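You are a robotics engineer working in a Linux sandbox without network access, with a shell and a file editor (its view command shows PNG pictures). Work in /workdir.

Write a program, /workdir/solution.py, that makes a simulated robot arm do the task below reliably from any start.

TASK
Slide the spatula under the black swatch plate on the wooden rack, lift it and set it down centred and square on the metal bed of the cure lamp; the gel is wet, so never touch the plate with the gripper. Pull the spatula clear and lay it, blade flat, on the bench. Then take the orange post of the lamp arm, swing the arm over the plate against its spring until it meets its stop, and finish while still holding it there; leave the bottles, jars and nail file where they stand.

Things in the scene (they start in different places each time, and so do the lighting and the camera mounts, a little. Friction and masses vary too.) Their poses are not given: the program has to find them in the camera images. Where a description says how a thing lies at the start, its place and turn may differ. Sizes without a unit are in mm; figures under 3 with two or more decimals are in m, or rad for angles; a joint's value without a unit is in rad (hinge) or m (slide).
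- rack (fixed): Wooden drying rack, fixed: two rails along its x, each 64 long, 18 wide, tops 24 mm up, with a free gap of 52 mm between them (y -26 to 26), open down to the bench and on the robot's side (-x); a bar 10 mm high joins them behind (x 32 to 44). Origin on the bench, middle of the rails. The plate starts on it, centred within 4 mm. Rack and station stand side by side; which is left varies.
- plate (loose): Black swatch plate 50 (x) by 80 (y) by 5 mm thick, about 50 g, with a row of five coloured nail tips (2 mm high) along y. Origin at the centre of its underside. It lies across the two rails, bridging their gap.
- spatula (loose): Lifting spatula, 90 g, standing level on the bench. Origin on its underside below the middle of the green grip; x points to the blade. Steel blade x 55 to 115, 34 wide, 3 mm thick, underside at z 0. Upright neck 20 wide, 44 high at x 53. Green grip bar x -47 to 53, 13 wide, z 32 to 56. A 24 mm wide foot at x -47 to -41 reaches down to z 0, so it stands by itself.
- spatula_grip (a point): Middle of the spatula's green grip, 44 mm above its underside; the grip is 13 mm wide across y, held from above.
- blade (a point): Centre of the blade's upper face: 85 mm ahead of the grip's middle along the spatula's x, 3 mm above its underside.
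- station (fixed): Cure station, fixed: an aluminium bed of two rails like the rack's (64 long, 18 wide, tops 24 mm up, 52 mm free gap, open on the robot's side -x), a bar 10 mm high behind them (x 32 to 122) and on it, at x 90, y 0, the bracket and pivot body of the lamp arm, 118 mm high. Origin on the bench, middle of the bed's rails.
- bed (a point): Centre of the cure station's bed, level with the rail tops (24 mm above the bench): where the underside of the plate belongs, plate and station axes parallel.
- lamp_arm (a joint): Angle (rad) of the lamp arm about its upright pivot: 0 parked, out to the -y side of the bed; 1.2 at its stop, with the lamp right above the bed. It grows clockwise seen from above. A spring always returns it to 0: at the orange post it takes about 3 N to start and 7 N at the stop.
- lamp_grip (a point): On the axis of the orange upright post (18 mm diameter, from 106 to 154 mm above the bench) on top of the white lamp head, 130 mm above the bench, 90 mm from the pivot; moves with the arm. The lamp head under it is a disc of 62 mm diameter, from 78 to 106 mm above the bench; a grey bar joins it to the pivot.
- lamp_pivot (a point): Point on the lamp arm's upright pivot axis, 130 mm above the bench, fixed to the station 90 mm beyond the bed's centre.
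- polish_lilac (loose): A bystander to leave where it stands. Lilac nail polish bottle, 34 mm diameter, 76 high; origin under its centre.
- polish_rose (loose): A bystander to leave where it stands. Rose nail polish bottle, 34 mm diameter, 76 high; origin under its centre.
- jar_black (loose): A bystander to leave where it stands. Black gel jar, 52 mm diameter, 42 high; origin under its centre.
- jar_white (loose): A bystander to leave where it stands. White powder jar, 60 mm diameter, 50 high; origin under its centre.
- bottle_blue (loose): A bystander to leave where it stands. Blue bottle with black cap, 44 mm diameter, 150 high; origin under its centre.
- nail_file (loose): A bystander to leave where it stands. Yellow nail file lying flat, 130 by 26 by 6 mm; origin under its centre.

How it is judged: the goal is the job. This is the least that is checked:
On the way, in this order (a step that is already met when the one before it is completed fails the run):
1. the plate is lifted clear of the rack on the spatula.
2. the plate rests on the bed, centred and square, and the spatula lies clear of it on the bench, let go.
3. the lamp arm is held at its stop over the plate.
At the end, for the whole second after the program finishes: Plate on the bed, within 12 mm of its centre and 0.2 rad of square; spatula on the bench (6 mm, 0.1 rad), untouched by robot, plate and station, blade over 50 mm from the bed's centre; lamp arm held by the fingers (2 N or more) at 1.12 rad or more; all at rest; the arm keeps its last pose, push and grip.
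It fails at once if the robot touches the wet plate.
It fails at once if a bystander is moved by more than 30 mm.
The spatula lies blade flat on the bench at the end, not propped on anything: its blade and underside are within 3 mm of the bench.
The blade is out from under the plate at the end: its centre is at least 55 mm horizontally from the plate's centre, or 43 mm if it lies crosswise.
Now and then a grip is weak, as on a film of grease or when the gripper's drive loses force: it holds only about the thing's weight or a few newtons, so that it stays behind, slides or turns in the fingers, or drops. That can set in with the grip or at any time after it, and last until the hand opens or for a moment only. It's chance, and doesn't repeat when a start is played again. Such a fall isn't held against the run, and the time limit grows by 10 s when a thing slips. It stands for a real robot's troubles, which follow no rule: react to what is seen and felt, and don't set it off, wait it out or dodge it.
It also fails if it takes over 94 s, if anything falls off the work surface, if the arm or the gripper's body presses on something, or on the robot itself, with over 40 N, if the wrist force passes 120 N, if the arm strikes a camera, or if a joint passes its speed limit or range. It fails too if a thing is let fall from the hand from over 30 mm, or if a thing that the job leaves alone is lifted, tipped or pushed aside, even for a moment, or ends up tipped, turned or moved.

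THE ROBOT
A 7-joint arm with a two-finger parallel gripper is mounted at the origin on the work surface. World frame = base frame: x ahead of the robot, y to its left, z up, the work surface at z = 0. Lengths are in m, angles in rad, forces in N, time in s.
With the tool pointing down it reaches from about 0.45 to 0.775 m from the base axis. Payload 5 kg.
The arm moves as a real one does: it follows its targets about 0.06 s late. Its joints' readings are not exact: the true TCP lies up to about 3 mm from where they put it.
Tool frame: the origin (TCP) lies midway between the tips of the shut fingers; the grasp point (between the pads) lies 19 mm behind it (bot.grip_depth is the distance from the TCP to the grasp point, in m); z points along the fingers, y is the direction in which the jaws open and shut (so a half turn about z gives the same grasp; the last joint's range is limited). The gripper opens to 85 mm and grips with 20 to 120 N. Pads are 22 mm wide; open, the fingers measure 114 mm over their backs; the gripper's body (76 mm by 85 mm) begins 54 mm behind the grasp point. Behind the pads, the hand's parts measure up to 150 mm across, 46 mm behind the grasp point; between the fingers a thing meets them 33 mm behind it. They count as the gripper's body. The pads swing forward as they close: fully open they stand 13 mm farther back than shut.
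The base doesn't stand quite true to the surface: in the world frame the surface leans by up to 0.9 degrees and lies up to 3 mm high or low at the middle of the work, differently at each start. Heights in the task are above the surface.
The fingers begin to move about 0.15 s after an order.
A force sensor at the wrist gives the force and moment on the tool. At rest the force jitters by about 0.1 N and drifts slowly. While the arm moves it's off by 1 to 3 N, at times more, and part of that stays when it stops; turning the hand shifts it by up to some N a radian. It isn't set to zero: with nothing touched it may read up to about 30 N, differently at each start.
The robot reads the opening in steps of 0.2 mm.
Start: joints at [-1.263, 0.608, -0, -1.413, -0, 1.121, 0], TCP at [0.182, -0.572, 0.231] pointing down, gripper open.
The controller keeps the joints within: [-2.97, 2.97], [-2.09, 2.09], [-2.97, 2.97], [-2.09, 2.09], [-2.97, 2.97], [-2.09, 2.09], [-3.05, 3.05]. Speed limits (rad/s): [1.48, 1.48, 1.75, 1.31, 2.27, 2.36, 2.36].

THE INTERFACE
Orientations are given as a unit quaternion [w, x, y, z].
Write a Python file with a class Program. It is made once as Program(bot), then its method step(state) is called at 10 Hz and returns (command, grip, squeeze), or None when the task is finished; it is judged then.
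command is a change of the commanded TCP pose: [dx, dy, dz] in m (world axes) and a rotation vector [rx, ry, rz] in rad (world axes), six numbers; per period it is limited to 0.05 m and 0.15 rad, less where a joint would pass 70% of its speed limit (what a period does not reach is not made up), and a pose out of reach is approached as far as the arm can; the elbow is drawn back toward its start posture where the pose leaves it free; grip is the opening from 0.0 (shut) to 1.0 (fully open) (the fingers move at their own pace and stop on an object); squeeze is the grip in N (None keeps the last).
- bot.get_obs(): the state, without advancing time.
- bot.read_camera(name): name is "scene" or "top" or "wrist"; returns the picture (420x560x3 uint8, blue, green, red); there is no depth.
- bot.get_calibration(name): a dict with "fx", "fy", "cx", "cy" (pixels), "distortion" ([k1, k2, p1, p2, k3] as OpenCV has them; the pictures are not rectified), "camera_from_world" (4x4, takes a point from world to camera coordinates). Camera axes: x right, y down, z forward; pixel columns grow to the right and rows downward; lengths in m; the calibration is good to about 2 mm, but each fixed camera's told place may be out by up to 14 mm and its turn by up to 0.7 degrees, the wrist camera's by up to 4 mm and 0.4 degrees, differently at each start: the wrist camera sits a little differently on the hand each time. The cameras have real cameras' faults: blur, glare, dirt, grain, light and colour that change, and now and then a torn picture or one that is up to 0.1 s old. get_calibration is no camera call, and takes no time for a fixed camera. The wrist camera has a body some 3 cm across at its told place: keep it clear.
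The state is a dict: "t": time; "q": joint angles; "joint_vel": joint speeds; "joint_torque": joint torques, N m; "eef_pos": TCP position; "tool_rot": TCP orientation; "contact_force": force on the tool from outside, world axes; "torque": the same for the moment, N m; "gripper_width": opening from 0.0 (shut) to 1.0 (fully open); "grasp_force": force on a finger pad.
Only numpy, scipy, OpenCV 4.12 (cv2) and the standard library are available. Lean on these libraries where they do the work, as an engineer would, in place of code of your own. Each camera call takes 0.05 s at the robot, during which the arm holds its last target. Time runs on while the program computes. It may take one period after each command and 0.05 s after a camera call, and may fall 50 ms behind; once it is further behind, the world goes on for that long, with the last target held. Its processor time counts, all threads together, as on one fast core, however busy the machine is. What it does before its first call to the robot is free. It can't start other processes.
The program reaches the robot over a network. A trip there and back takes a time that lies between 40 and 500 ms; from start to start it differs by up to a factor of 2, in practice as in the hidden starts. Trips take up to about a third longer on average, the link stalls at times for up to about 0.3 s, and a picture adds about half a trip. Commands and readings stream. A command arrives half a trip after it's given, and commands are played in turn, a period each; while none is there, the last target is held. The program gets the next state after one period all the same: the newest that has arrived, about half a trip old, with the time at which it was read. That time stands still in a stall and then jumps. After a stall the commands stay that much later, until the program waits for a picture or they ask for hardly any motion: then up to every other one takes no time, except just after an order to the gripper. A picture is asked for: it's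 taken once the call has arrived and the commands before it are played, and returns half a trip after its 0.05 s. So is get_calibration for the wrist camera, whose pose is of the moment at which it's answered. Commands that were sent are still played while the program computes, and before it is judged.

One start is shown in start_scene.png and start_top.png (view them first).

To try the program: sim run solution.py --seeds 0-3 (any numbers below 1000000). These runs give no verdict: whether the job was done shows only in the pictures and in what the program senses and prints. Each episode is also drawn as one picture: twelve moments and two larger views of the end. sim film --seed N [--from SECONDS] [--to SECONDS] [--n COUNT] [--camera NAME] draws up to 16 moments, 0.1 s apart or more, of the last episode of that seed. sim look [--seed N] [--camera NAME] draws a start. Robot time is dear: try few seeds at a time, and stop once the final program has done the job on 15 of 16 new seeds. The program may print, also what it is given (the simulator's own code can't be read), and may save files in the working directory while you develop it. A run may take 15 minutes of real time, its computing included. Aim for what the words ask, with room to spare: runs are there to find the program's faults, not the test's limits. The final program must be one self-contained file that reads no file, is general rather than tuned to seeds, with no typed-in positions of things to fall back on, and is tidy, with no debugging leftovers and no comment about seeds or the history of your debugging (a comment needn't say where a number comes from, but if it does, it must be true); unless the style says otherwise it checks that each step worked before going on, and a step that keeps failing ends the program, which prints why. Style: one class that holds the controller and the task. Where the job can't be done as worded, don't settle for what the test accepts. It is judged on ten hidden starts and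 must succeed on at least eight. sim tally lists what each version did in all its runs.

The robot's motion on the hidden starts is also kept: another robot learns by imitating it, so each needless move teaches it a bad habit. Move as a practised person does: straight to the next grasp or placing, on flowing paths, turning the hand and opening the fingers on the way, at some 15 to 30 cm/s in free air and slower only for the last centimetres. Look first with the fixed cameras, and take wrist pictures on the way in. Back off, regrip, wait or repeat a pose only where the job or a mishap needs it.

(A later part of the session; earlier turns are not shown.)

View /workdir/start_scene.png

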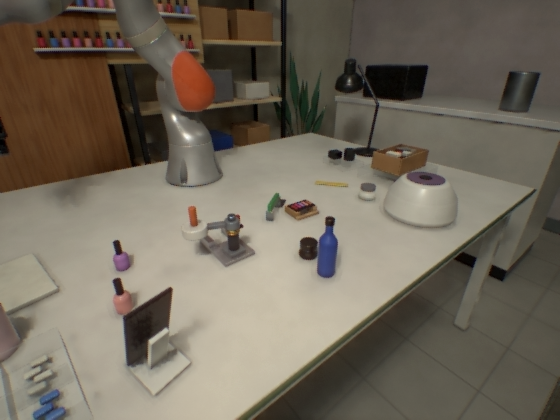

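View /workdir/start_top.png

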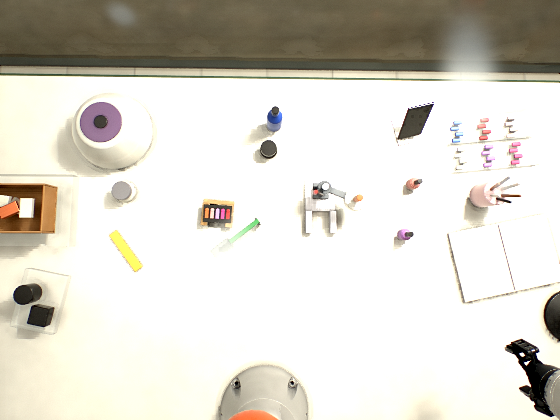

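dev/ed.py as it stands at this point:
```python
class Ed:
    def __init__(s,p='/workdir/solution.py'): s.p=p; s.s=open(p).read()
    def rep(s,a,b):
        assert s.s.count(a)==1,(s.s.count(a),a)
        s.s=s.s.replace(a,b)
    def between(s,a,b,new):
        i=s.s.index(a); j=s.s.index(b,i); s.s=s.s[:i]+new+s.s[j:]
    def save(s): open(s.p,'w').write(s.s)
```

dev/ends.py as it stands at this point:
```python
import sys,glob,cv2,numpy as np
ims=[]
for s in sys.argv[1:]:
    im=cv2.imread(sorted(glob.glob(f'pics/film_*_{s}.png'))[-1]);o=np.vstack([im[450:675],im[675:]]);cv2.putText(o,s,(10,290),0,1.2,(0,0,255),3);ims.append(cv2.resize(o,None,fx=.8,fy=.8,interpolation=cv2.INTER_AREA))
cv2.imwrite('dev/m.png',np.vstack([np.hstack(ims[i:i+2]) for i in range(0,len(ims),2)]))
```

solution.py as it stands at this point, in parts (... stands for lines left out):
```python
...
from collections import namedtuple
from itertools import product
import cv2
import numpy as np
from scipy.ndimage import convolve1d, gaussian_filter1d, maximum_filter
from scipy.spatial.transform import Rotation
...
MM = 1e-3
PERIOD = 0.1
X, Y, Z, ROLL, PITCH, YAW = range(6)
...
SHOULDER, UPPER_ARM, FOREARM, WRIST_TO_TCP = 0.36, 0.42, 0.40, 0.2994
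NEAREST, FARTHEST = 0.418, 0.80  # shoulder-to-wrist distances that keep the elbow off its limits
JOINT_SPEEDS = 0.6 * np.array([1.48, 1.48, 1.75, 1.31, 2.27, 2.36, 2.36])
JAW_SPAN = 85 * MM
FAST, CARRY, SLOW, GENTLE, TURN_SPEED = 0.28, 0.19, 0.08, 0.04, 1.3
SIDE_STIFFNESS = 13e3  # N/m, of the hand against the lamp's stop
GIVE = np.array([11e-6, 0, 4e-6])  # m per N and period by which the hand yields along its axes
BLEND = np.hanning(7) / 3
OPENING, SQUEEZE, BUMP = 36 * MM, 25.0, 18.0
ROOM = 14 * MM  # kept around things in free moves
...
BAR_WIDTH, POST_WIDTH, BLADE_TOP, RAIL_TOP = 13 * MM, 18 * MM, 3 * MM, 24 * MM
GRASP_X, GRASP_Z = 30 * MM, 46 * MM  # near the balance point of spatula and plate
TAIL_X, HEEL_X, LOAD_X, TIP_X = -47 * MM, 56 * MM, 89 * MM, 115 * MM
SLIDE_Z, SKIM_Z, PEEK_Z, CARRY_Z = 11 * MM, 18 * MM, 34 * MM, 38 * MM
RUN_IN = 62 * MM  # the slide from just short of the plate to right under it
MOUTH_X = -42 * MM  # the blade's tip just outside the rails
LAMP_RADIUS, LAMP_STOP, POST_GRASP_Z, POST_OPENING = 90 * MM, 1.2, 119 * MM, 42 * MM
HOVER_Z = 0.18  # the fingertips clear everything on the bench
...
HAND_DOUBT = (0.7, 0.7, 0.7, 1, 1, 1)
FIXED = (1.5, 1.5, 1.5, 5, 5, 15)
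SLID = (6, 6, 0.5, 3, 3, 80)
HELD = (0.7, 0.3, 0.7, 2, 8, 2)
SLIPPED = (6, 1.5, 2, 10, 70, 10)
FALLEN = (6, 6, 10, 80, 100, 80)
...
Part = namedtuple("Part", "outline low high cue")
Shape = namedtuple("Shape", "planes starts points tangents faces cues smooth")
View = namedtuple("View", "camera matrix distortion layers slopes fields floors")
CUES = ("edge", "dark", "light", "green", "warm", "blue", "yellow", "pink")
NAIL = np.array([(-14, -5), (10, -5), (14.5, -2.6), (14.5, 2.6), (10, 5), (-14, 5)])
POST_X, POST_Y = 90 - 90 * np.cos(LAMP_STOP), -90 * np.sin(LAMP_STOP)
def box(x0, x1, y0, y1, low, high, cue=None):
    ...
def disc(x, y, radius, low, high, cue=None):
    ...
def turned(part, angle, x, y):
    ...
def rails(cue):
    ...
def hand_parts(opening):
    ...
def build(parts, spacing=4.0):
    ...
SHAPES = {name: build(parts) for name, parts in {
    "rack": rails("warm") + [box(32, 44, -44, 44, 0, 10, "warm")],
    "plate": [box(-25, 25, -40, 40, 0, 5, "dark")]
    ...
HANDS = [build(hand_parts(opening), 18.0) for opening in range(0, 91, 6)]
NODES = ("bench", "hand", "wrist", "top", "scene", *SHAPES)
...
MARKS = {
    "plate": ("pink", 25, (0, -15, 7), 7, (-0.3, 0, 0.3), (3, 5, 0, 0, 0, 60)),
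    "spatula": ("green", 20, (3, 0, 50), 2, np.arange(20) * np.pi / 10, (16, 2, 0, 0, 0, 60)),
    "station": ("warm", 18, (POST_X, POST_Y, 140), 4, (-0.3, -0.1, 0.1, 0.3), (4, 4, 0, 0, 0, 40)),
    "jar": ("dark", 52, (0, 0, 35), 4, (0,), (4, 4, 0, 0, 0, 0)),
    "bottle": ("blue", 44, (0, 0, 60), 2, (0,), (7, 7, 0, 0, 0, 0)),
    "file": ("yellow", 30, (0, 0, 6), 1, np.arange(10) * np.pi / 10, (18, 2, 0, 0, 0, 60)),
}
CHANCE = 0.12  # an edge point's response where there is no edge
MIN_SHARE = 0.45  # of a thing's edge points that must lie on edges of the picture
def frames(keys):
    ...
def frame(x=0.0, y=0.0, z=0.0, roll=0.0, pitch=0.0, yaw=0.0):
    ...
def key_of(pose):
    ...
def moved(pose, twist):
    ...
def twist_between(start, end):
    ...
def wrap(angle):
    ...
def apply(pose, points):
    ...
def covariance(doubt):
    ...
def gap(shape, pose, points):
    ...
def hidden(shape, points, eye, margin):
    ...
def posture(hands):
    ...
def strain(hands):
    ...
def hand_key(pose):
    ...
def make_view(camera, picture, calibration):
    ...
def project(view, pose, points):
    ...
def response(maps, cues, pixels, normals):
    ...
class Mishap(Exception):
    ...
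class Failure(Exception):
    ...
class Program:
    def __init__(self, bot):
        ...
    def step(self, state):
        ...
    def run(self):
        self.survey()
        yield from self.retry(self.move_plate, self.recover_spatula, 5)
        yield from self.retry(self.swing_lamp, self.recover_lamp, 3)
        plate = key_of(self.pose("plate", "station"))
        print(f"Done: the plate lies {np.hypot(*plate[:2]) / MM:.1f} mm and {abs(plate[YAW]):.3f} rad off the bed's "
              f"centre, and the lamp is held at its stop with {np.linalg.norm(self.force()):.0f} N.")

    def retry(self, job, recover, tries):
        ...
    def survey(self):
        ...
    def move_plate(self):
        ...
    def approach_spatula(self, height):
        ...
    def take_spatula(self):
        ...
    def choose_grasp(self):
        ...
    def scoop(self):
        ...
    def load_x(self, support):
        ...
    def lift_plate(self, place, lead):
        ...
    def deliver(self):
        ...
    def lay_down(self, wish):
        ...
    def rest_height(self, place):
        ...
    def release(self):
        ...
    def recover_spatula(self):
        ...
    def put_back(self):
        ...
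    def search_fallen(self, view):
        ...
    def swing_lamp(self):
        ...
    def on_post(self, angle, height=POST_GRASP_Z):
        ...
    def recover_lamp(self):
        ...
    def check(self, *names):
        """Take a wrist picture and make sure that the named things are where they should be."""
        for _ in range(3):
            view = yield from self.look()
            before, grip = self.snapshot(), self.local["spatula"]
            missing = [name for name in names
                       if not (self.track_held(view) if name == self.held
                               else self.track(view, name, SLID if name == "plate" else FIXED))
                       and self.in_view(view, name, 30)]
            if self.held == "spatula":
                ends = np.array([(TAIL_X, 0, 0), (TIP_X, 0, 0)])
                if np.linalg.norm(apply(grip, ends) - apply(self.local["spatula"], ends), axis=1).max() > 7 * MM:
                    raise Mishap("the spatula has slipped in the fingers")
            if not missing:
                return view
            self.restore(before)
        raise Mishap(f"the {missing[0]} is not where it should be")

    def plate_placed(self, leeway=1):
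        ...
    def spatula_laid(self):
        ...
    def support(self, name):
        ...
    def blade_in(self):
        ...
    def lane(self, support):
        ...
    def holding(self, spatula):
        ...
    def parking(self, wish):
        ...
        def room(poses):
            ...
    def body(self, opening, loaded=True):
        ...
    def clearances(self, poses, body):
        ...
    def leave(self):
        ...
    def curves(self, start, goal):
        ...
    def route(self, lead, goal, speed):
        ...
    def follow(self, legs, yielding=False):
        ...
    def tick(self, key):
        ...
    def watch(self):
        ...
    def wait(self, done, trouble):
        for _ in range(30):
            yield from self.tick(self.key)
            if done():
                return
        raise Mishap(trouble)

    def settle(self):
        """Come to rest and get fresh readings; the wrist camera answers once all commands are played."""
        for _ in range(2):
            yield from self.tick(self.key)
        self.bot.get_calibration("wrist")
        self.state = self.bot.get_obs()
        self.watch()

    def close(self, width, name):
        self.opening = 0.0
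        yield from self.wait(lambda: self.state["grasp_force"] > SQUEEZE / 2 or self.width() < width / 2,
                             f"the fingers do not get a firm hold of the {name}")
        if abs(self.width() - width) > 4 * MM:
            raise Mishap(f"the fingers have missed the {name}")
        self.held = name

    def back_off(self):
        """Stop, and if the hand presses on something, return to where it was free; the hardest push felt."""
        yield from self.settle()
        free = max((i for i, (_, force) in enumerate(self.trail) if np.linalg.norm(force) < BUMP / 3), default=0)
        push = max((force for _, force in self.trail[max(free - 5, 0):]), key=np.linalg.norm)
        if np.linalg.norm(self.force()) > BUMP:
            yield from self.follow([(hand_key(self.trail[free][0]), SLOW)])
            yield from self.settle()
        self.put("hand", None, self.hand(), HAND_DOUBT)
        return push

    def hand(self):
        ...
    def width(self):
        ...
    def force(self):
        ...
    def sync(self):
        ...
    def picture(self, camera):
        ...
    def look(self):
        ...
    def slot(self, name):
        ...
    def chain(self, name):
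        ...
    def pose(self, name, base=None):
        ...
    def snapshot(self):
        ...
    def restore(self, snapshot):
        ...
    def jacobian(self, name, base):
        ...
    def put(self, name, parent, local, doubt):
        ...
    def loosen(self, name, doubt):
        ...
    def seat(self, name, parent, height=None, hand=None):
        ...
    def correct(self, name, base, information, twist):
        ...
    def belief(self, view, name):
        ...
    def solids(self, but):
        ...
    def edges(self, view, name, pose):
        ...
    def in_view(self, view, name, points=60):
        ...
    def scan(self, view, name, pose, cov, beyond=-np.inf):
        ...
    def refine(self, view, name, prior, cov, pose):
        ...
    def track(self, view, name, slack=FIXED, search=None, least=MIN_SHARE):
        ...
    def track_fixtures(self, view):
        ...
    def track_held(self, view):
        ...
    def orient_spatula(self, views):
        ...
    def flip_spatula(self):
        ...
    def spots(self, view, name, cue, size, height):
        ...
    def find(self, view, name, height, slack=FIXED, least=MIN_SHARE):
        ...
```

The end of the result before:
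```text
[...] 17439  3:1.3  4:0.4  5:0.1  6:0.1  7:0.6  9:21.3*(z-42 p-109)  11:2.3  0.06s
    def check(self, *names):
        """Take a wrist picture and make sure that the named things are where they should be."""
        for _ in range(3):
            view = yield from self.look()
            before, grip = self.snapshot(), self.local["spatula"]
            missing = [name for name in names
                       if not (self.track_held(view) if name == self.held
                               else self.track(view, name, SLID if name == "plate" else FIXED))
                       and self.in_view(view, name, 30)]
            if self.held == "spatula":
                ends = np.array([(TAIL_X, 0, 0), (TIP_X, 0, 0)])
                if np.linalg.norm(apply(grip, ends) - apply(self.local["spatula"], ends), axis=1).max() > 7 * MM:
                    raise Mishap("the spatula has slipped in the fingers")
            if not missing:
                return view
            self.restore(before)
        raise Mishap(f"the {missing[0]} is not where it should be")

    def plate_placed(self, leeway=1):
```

```bash
cd /workdir; python3 - <<'E'
import sys; sys.path.insert(0,'dev')
from ed import Ed
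e=Ed()
e.between('            missing = [name for name in names','            if self.held == "spatula":\n                ends','''            missing = []
            for name in names:
                slack = SLID if name == "plate" else FIXED
                seen = self.track_held(view) if name == self.held else self.track(view, name, slack)
                if not seen and self.in_view(view, name, 30):
                    missing.append(name)
''')
e.between('    def wait(','    def settle(','''    def wait(self, done, trouble, periods=30):
        while not done():
            if not periods:
                raise Mishap(trouble)
            periods -= 1
            yield from self.tick(self.key)

''')
e.between('    def close(','    def back_off(','''    def close(self, width, name):
        self.opening = 0.0
        yield from self.wait(lambda: self.width() < width + 4 * MM, f"the fingers do not close on the {name}")
        yield from self.wait(lambda: self.state["grasp_force"] > SQUEEZE / 2 or self.width() < width / 2,
                             f"the fingers do not get a firm hold of the {name}", 8)
        if abs(self.width() - width) > 4 * MM:
            raise Mishap(f"the fingers have missed the {name}")
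        self.held = name

''')
e.rep("self.recover_spatula, 5)","self.recover_spatula, 7)")
e.rep("self.recover_lamp, 3)","self.recover_lamp, 4)")
e.save()
E
python3 -m pyflakes solution.py; awk 'length>120' solution.py; sed -n '/def recover_spatula/,/def search_fallen/p' solution.py; sed -n '/def recover_lamp/,/checks and places/p' solution.py; OMP_NUM_THREADS=1 python3 dev/dry.py 1 2 22 55 | cut -c1-150
```

```text
    def recover_spatula(self):
        """After a slip or a bump: stop, and put the spatula down if it is still held."""
        self.held, self.guard, self.upset = None, np.inf, True
        where = key_of(self.hand())
        push = yield from self.back_off()
        if self.parent["spatula"] == "hand":
            if self.width() < BAR_WIDTH / 2:
                self.seat("spatula", "bench", 0, where)
            elif push[Z] > max(BUMP / 2, 0.6 * np.linalg.norm(push)):  # it has touched down already
                yield from self.release()
            else:
                yield from self.put_back()
        self.guard = BUMP

    def put_back(self):
        """Lower a spatula that sits badly in the hand until it stands, and let go of it."""
        view = yield from self.look()
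        seen = self.track_held(view)
        self.guard = BUMP
        spatula = self.pose("spatula", "bench")
        lowest = apply(spatula, SHAPES["spatula"].points)[:, Z].min()
        if seen and lowest > SLIDE_Z and not self.blade_in():
            yield from self.lay_down(self.pose("spatula"))
            return
        drop = (spatula @ (GRASP_X, 0, 0, 1))[Z] - (9 * MM if seen else SKIM_Z)
        if drop > 0:
            yield from self.follow([(self.key - drop * np.eye(6)[Z], GENTLE)])
        yield from self.release()

    def search_fallen(self, view):
    def recover_lamp(self):
        """Lead the lamp arm back to where it parks and let go, so that its spring cannot slam it."""
        held, self.held, self.guard = self.held, None, np.inf
        yield from self.back_off()
        if held:
            angle = LAMP_STOP - key_of(self.pose("hand", "station"))[YAW]
            yield from self.follow([(self.on_post(a), 0.1) for a in np.linspace(angle, 0, 24)])
        self.opening = POST_OPENING
        yield from self.wait(lambda: abs(self.width() - POST_OPENING) < 8 * MM, "the fingers do not open")
        yield from self.follow([(np.r_[self.key[:2], HOVER_Z, self.key[3:]], FAST), (self.on_post(0, HOVER_Z), FAST)])
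        self.guard = BUMP
        yield from self.check("station")

    # ------------------------------------------------------------ checks and places
1 t 20.4 looks 6 len 2.03 lift 38 strain 0.0 q7 1.48 cpu 0.07 clear station 6.0@13.5 [-0.157 -0.    -0.   ] Done: the plate lies 0.0 mm and 0.000 rad 
2 t 20.8 looks 6 len 1.95 lift 48 strain 0.0 q7 2.85 cpu 0.32 clear rack 4.9@9.1 [-0.157  0.     0.   ] Done: the plate lies 0.0 mm and 0.000 rad off 
22 t 26.3 looks 7 len 2.26 lift 38 strain 0.9 q7 3.07 cpu 0.80 clear station 3.0@5.5 [-0.157  0.     0.   ] Done: the plate lies 0.0 mm and 0.000 rad 
55 t 25.2 looks 7 len 2.26 lift 38 strain 0.0 q7 2.57 cpu 0.34 clear station -0.1@5.0 [-0.157 -0.     0.   ] Done: the plate lies 0.0 mm and 0.000 rad
```

```bash
cd /workdir; md5sum solution.py | tee -a dev/final.txt; sim run solution.py --seeds 2000-2003 | tee -a dev/final.txt; python3 dev/ends.py 2000 2001 2002 2003
```

View /workdir/dev/m.png

```text
8da2484b7540b008d04e3446b99ce145  solution.py
seed 2000: ran (27.39 s, 0.63 s of it while the program computed)
  peaks (forces smoothed over 0.04 s; joint_speed as a share of its limit): {'wrist_N': 16.4, 'joint_speed': 0.54}
  printed:
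    Done: the plate lies 2.1 mm and 0.002 rad off the bed's centre, and the lamp is held at its stop with 14 N.
seed 2001: ran (25.78 s, 0.72 s of it while the program computed)
  peaks (forces smoothed over 0.04 s; joint_speed as a share of its limit): {'wrist_N': 12.56, 'joint_speed': 0.58}
  printed:
    Done: the plate lies 0.3 mm and 0.003 rad off the bed's centre, and the lamp is held at its stop with 12 N.
seed 2002: ran (25.25 s, 1.02 s of it while the program computed)
  peaks (forces smoothed over 0.04 s; joint_speed as a share of its limit): {'wrist_N': 23.9, 'joint_speed': 0.53}
  printed:
    Done: the plate lies 1.7 mm and 0.006 rad off the bed's centre, and the lamp is held at its stop with 16 N.
seed 2003: ran (31.41 s, 0.93 s of it while the program computed)
  peaks (forces smoothed over 0.04 s; joint_speed as a share of its limit): {'wrist_N': 16.29, 'joint_speed': 0.6}
  printed:
    Done: the plate lies 0.7 mm and 0.002 rad off the bed's centre, and the lamp is held at its stop with 14 N.
seed 2000 drawn, picture: /workdir/pics/film_34_2000.png
seed 2001 drawn, picture: /workdir/pics/film_34_2001.png
seed 2002 drawn, picture: /workdir/pics/film_34_2002.png
seed 2003 drawn, picture: /workdir/pics/film_34_2003.png
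4 run
```

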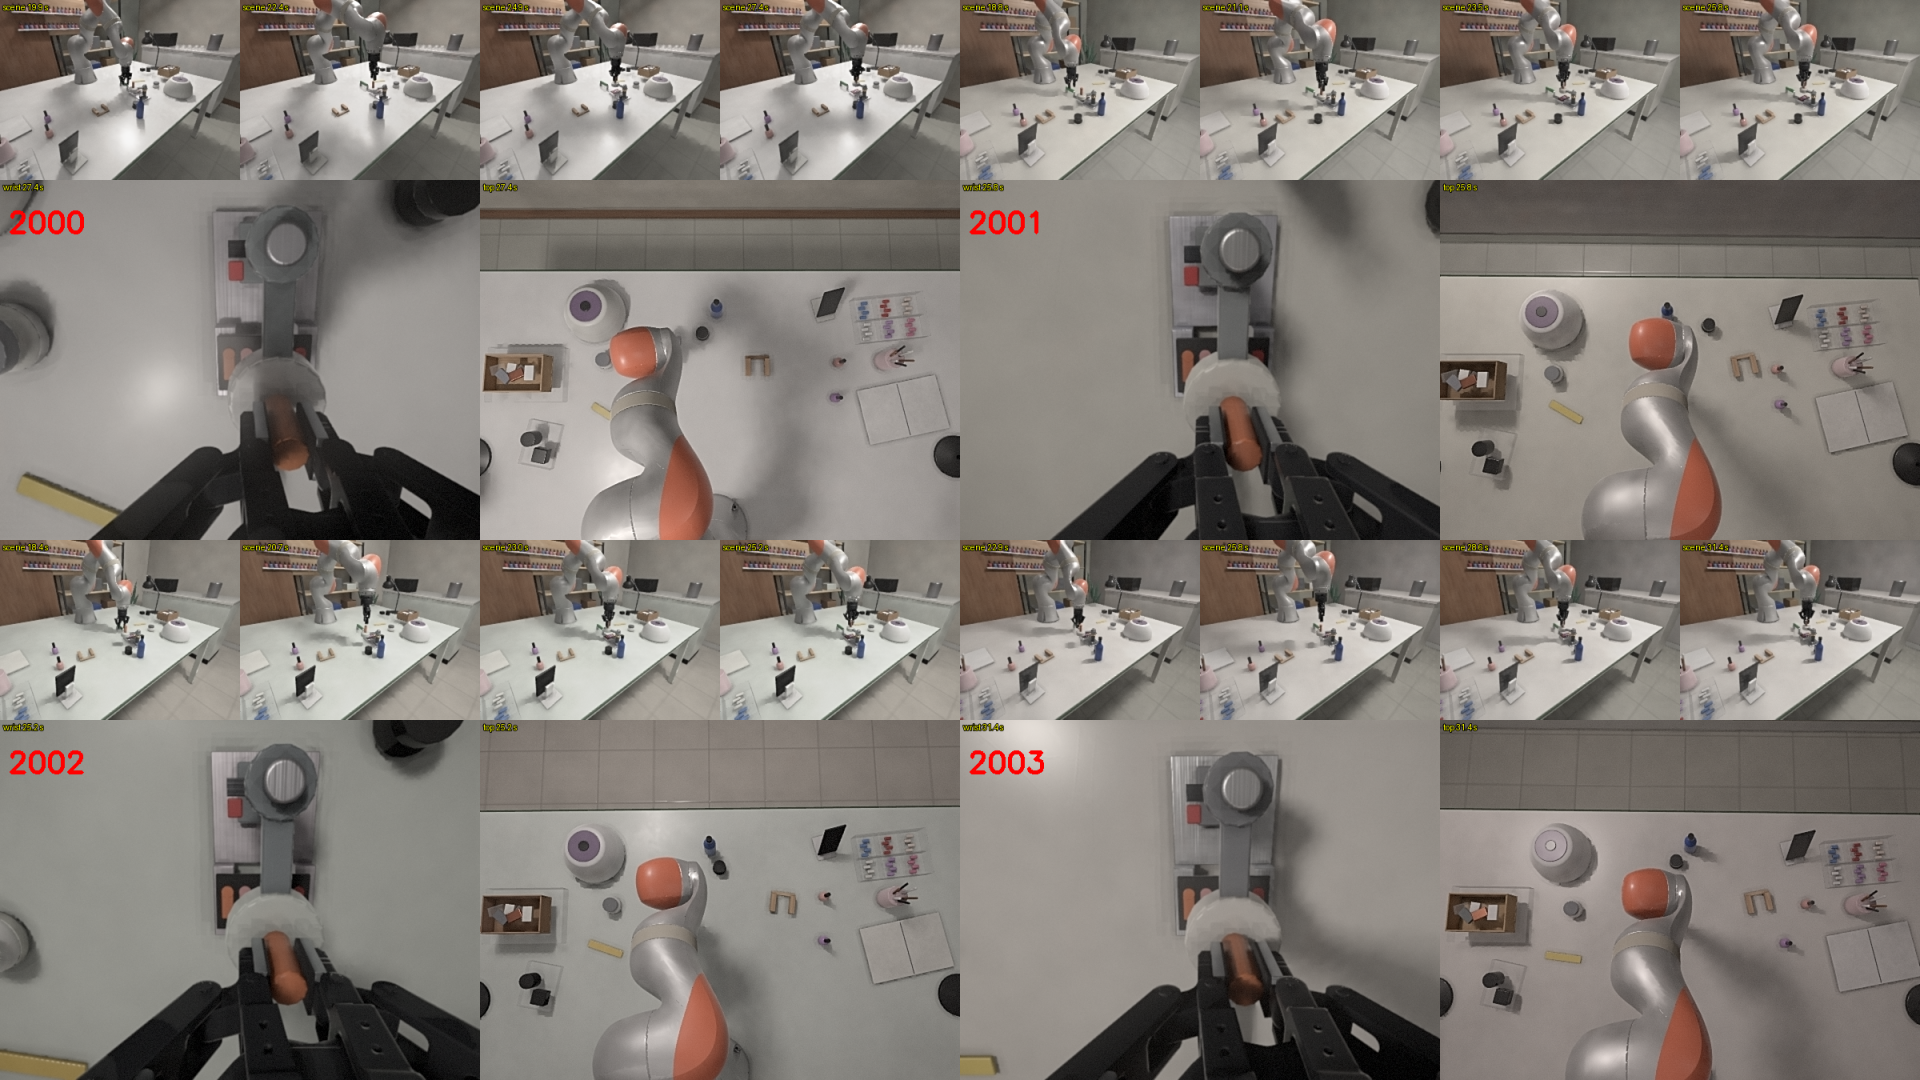

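```bash
cd /workdir; sim film --seed 2003 --from 3 --to 18 --n 16 --camera wrist; sim run solution.py --seeds 2004-2007 | tee -a dev/final.txt; python3 dev/ends.py 2004 2005 2006 2007
```

View /workdir/dev/m.png

View /workdir/pics/part_4_2003.png

```text
picture: /workdir/pics/part_4_2003.png
seed 2004: ran (25.75 s, 0.99 s of it while the program computed)
  peaks (forces smoothed over 0.04 s; joint_speed as a share of its limit): {'wrist_N': 14.62, 'joint_speed': 0.54}
  printed:
    Done: the plate lies 0.8 mm and 0.003 rad off the bed's centre, and the lamp is held at its stop with 14 N.
seed 2005: ran (32.95 s, 1.24 s of it while the program computed)
  peaks (forces smoothed over 0.04 s; joint_speed as a share of its limit): {'wrist_N': 13.92, 'joint_speed': 0.58}
  printed:
    8.8 s: the spatula has slipped in the fingers
    Done: the plate lies 1.6 mm and 0.001 rad off the bed's centre, and the lamp is held at its stop with 14 N.
seed 2006: ran (26.67 s, 1.38 s of it while the program computed)
  peaks (forces smoothed over 0.04 s; joint_speed as a share of its limit): {'wrist_N': 12.34, 'joint_speed': 0.55}
  printed:
    Done: the plate lies 1.0 mm and 0.005 rad off the bed's centre, and the lamp is held at its stop with 11 N.
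seed 2007: ran (26.87 s, 1.02 s of it while the program computed)
  peaks (forces smoothed over 0.04 s; joint_speed as a share of its limit): {'wrist_N': 14.76, 'joint_speed': 0.57}
  printed:
    Done: the plate lies 0.9 mm and 0.002 rad off the bed's centre, and the lamp is held at its stop with 14 N.
seed 2004 drawn, picture: /workdir/pics/film_38_2004.png
seed 2005 drawn, picture: /workdir/pics/film_38_2005.png
seed 2006 drawn, picture: /workdir/pics/film_38_2006.png
seed 2007 drawn, picture: /workdir/pics/film_38_2007.png
4 run
```

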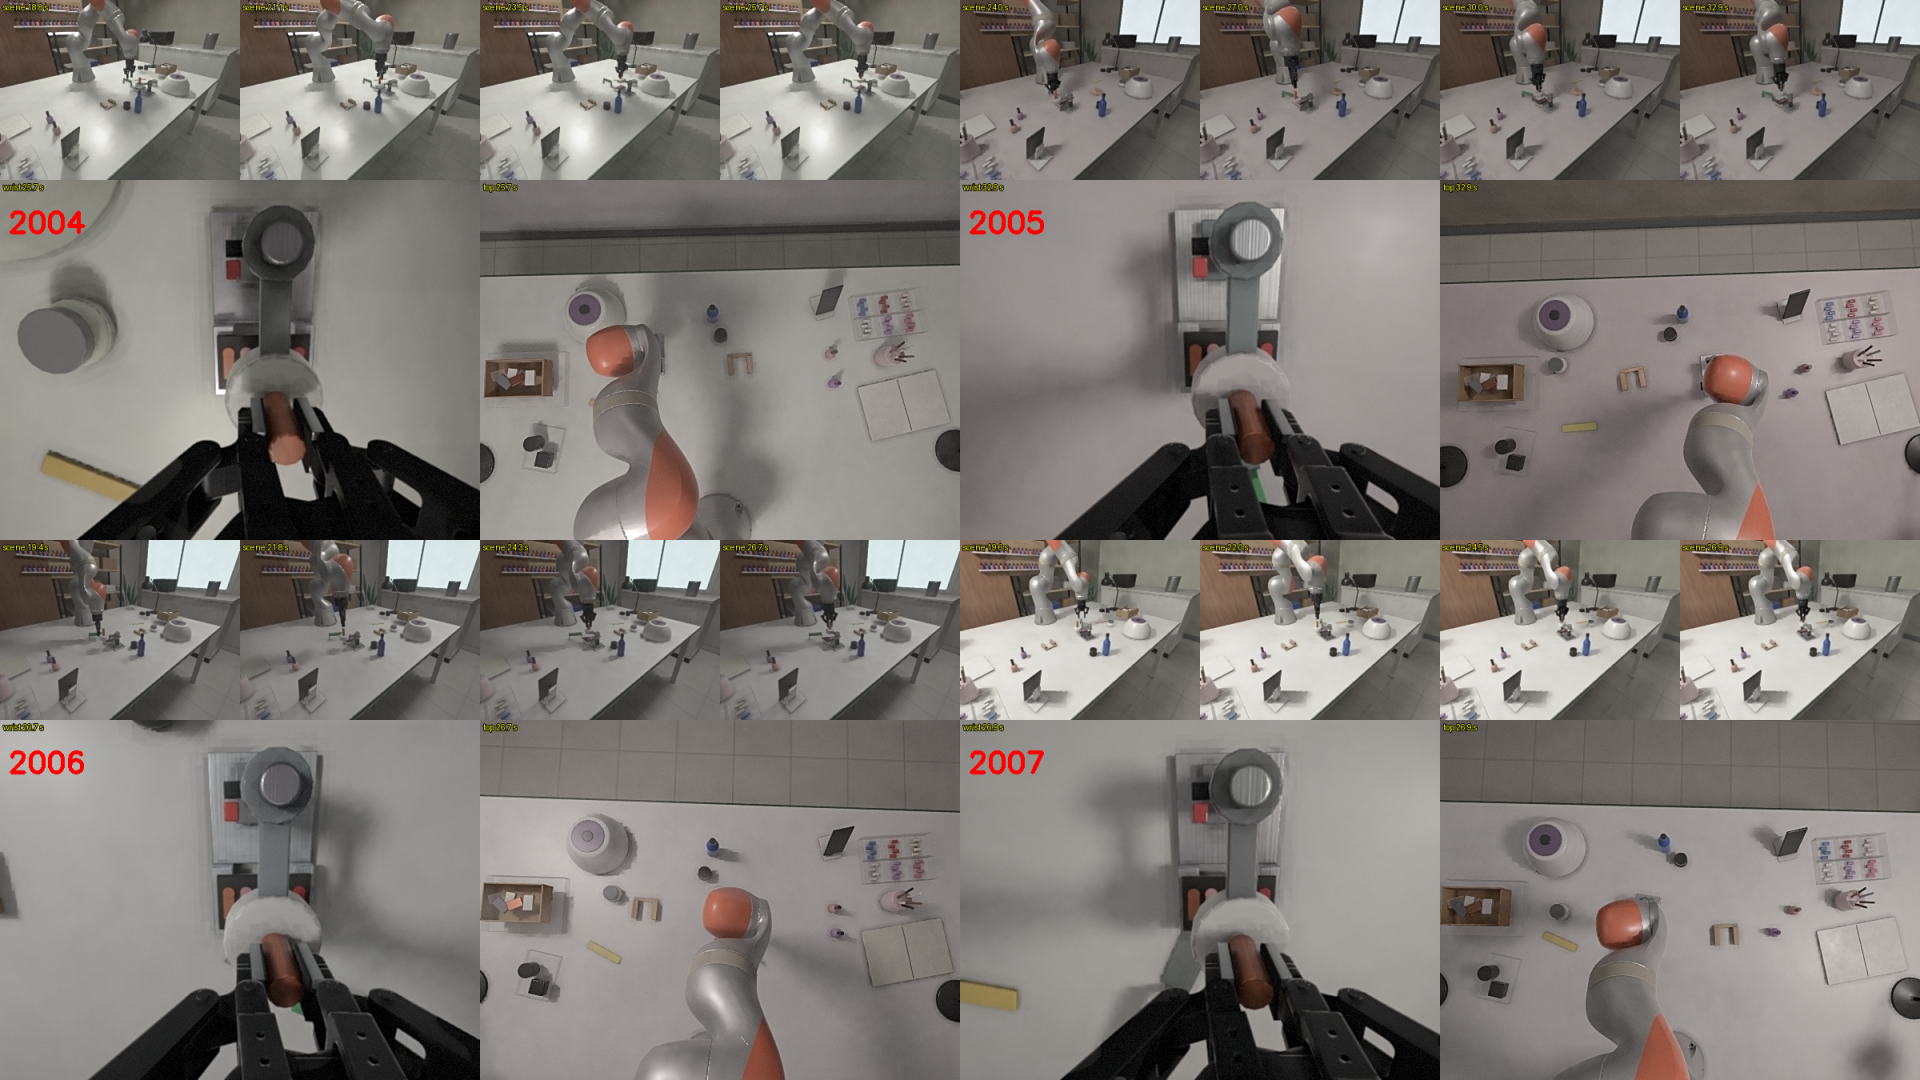

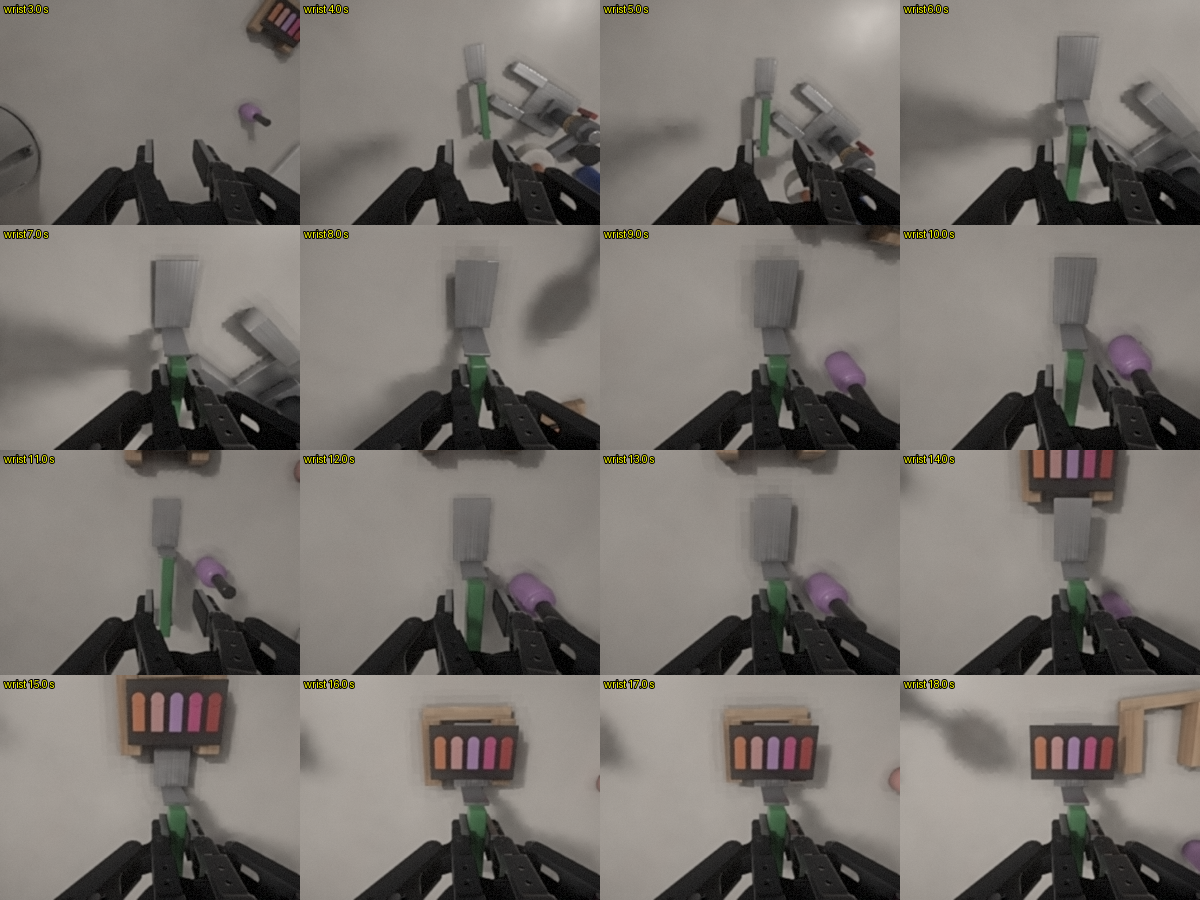

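```bash
cd /workdir; sim film --seed 2005 --from 5.5 --to 17.5 --n 16 --camera wrist; sim tally | tail -1; grep -n -i "lilac\|rose\|CUES" dev/part_*.py; python3 - <<'E'
import pickle,numpy as np
np.set_printoptions(precision=3,suppress=True,linewidth=200)
rows=pickle.load(open('dev/layouts.pkl','rb'))
for n in ('lilac','rose','file','jar','rack','station'):
    P=np.array([Q[n][:2,3] for s,o,Q in rows if n in Q]);print(n,len(P),np.percentile(P,[0,3,50,97,100],axis=0).T.ravel(),np.percentile([o[n][1] for s,o,Q in rows if n in o],[0,5,50]))
E
```

View /workdir/pics/part_5_2005.png

```text
picture: /workdir/pics/part_5_2005.png
version 19, solution.py as it stands: 8 runs, on seeds 2000-2007; peak wrist force 24 N, highest fall 2 mm, largest shift of a thing to be left alone 0 mm
dev/part_const.py:10:    "lilac": ("pink", 30, (0, 0, 20), 2, (0,), (4, 4, 0, 0, 0, 0)),
dev/part_const.py:11:    "rose": ("warm", 30, (0, 0, 20), 3, (0,), (4, 4, 0, 0, 0, 0)),
dev/part_const.py:14:MIN_SHARE = {"plate": 0.5, "spatula": 0.45, "station": 0.35, "rack": 0.35, "jar": 0.5, "bottle": 0.4,"lilac":.5,"rose":.5,"file":.5}
dev/part_head.py:23:Shape = namedtuple("Shape", "planes starts points tangents faces cues smooth")
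dev/part_head.py:25:CUES = ("edge", "dark", "light", "green", "warm", "blue", "pink", "yellow")
dev/part_head.py:62:    "lilac": [disc(0, 0, 17, 0, 36, "pink"), disc(0, 0, 9, 36, 76, "dark")],
dev/part_head.py:63:    "rose": [disc(0, 0, 17, 0, 36, "warm"), disc(0, 0, 9, 36, 76, "dark")],
dev/part_head.py:97:                          CUES.index(cue) if cue else -1, smooth) for k in range(count)]
dev/part_head.py:177:def response(maps, cues, pixels, normals):
dev/part_head.py:180:    for cue in np.unique(cues):
dev/part_head.py:181:        rows = cues == cue
dev/part_head.py:186:        out[rows] = np.maximum((np.abs(across) if CUES[cue] == "edge" else across) - 0.5 * along, 0)
dev/part_see.py:58:        """A thing's edge points that show at this pose in the camera: points, cues, outward normals."""
dev/part_see.py:64:        keep = (shape.cues >= 0) & (outline | facing[:, 0] & (shape.cues == 0) & ~shape.smooth)
dev/part_see.py:81:        return shape.points[keep[good]], shape.cues[keep[good]], normals[good]
dev/part_see.py:92:        points, cues, normals = self.edges(view, name, pose)
dev/part_see.py:105:        weights = np.where(cues[few] == 0, 1.0, 2.0)
dev/part_see.py:106:        scores = weights @ response(view.fields, cues[few], trials, normals[few]) / max(weights.sum(), 60)
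dev/part_see.py:115:                points, cues, normals = self.edges(view, name, moved(prior, twist))
dev/part_see.py:120:            profile = response(view.slopes, cues, pixels[:, None] + offsets[:, None] * normals[:, None], normals)
dev/part_see.py:125:            strength = peaks[np.arange(len(best)), best] / view.floors[cues]
dev/part_see.py:129:            weights *= np.where(cues == 0, 1.0, 2.0) / (0.5 + len(points) / 40)
dev/part_see.py:152:        layer = view.layers[CUES.index(cue)]
lilac 159 [ 0.415  0.43   0.487  0.581  0.681 -0.487 -0.474 -0.427 -0.377 -0.361] [0.29  0.669 0.85 ]
rose 30 [ 0.533  0.542  0.602  0.651  0.664 -0.505 -0.504 -0.45  -0.388 -0.382] [0.   0.24 0.35]
file 160 [0.368 0.379 0.431 0.483 0.513 0.338 0.351 0.394 0.44  0.46 ] [0.82 0.98 1.  ]
jar 160 [ 0.418  0.663  0.717  0.775  0.798 -0.435 -0.081 -0.007  0.047  0.42 ] [0.61 0.81 0.98]
rack 160 [ 0.456  0.477  0.549  0.637  0.684 -0.299 -0.272 -0.052  0.262  0.282] [0.71 0.76 0.86]
station 160 [ 0.457  0.479  0.552  0.631  0.646 -0.296 -0.251  0.03   0.253  0.273] [0.6  0.7  0.79]
```

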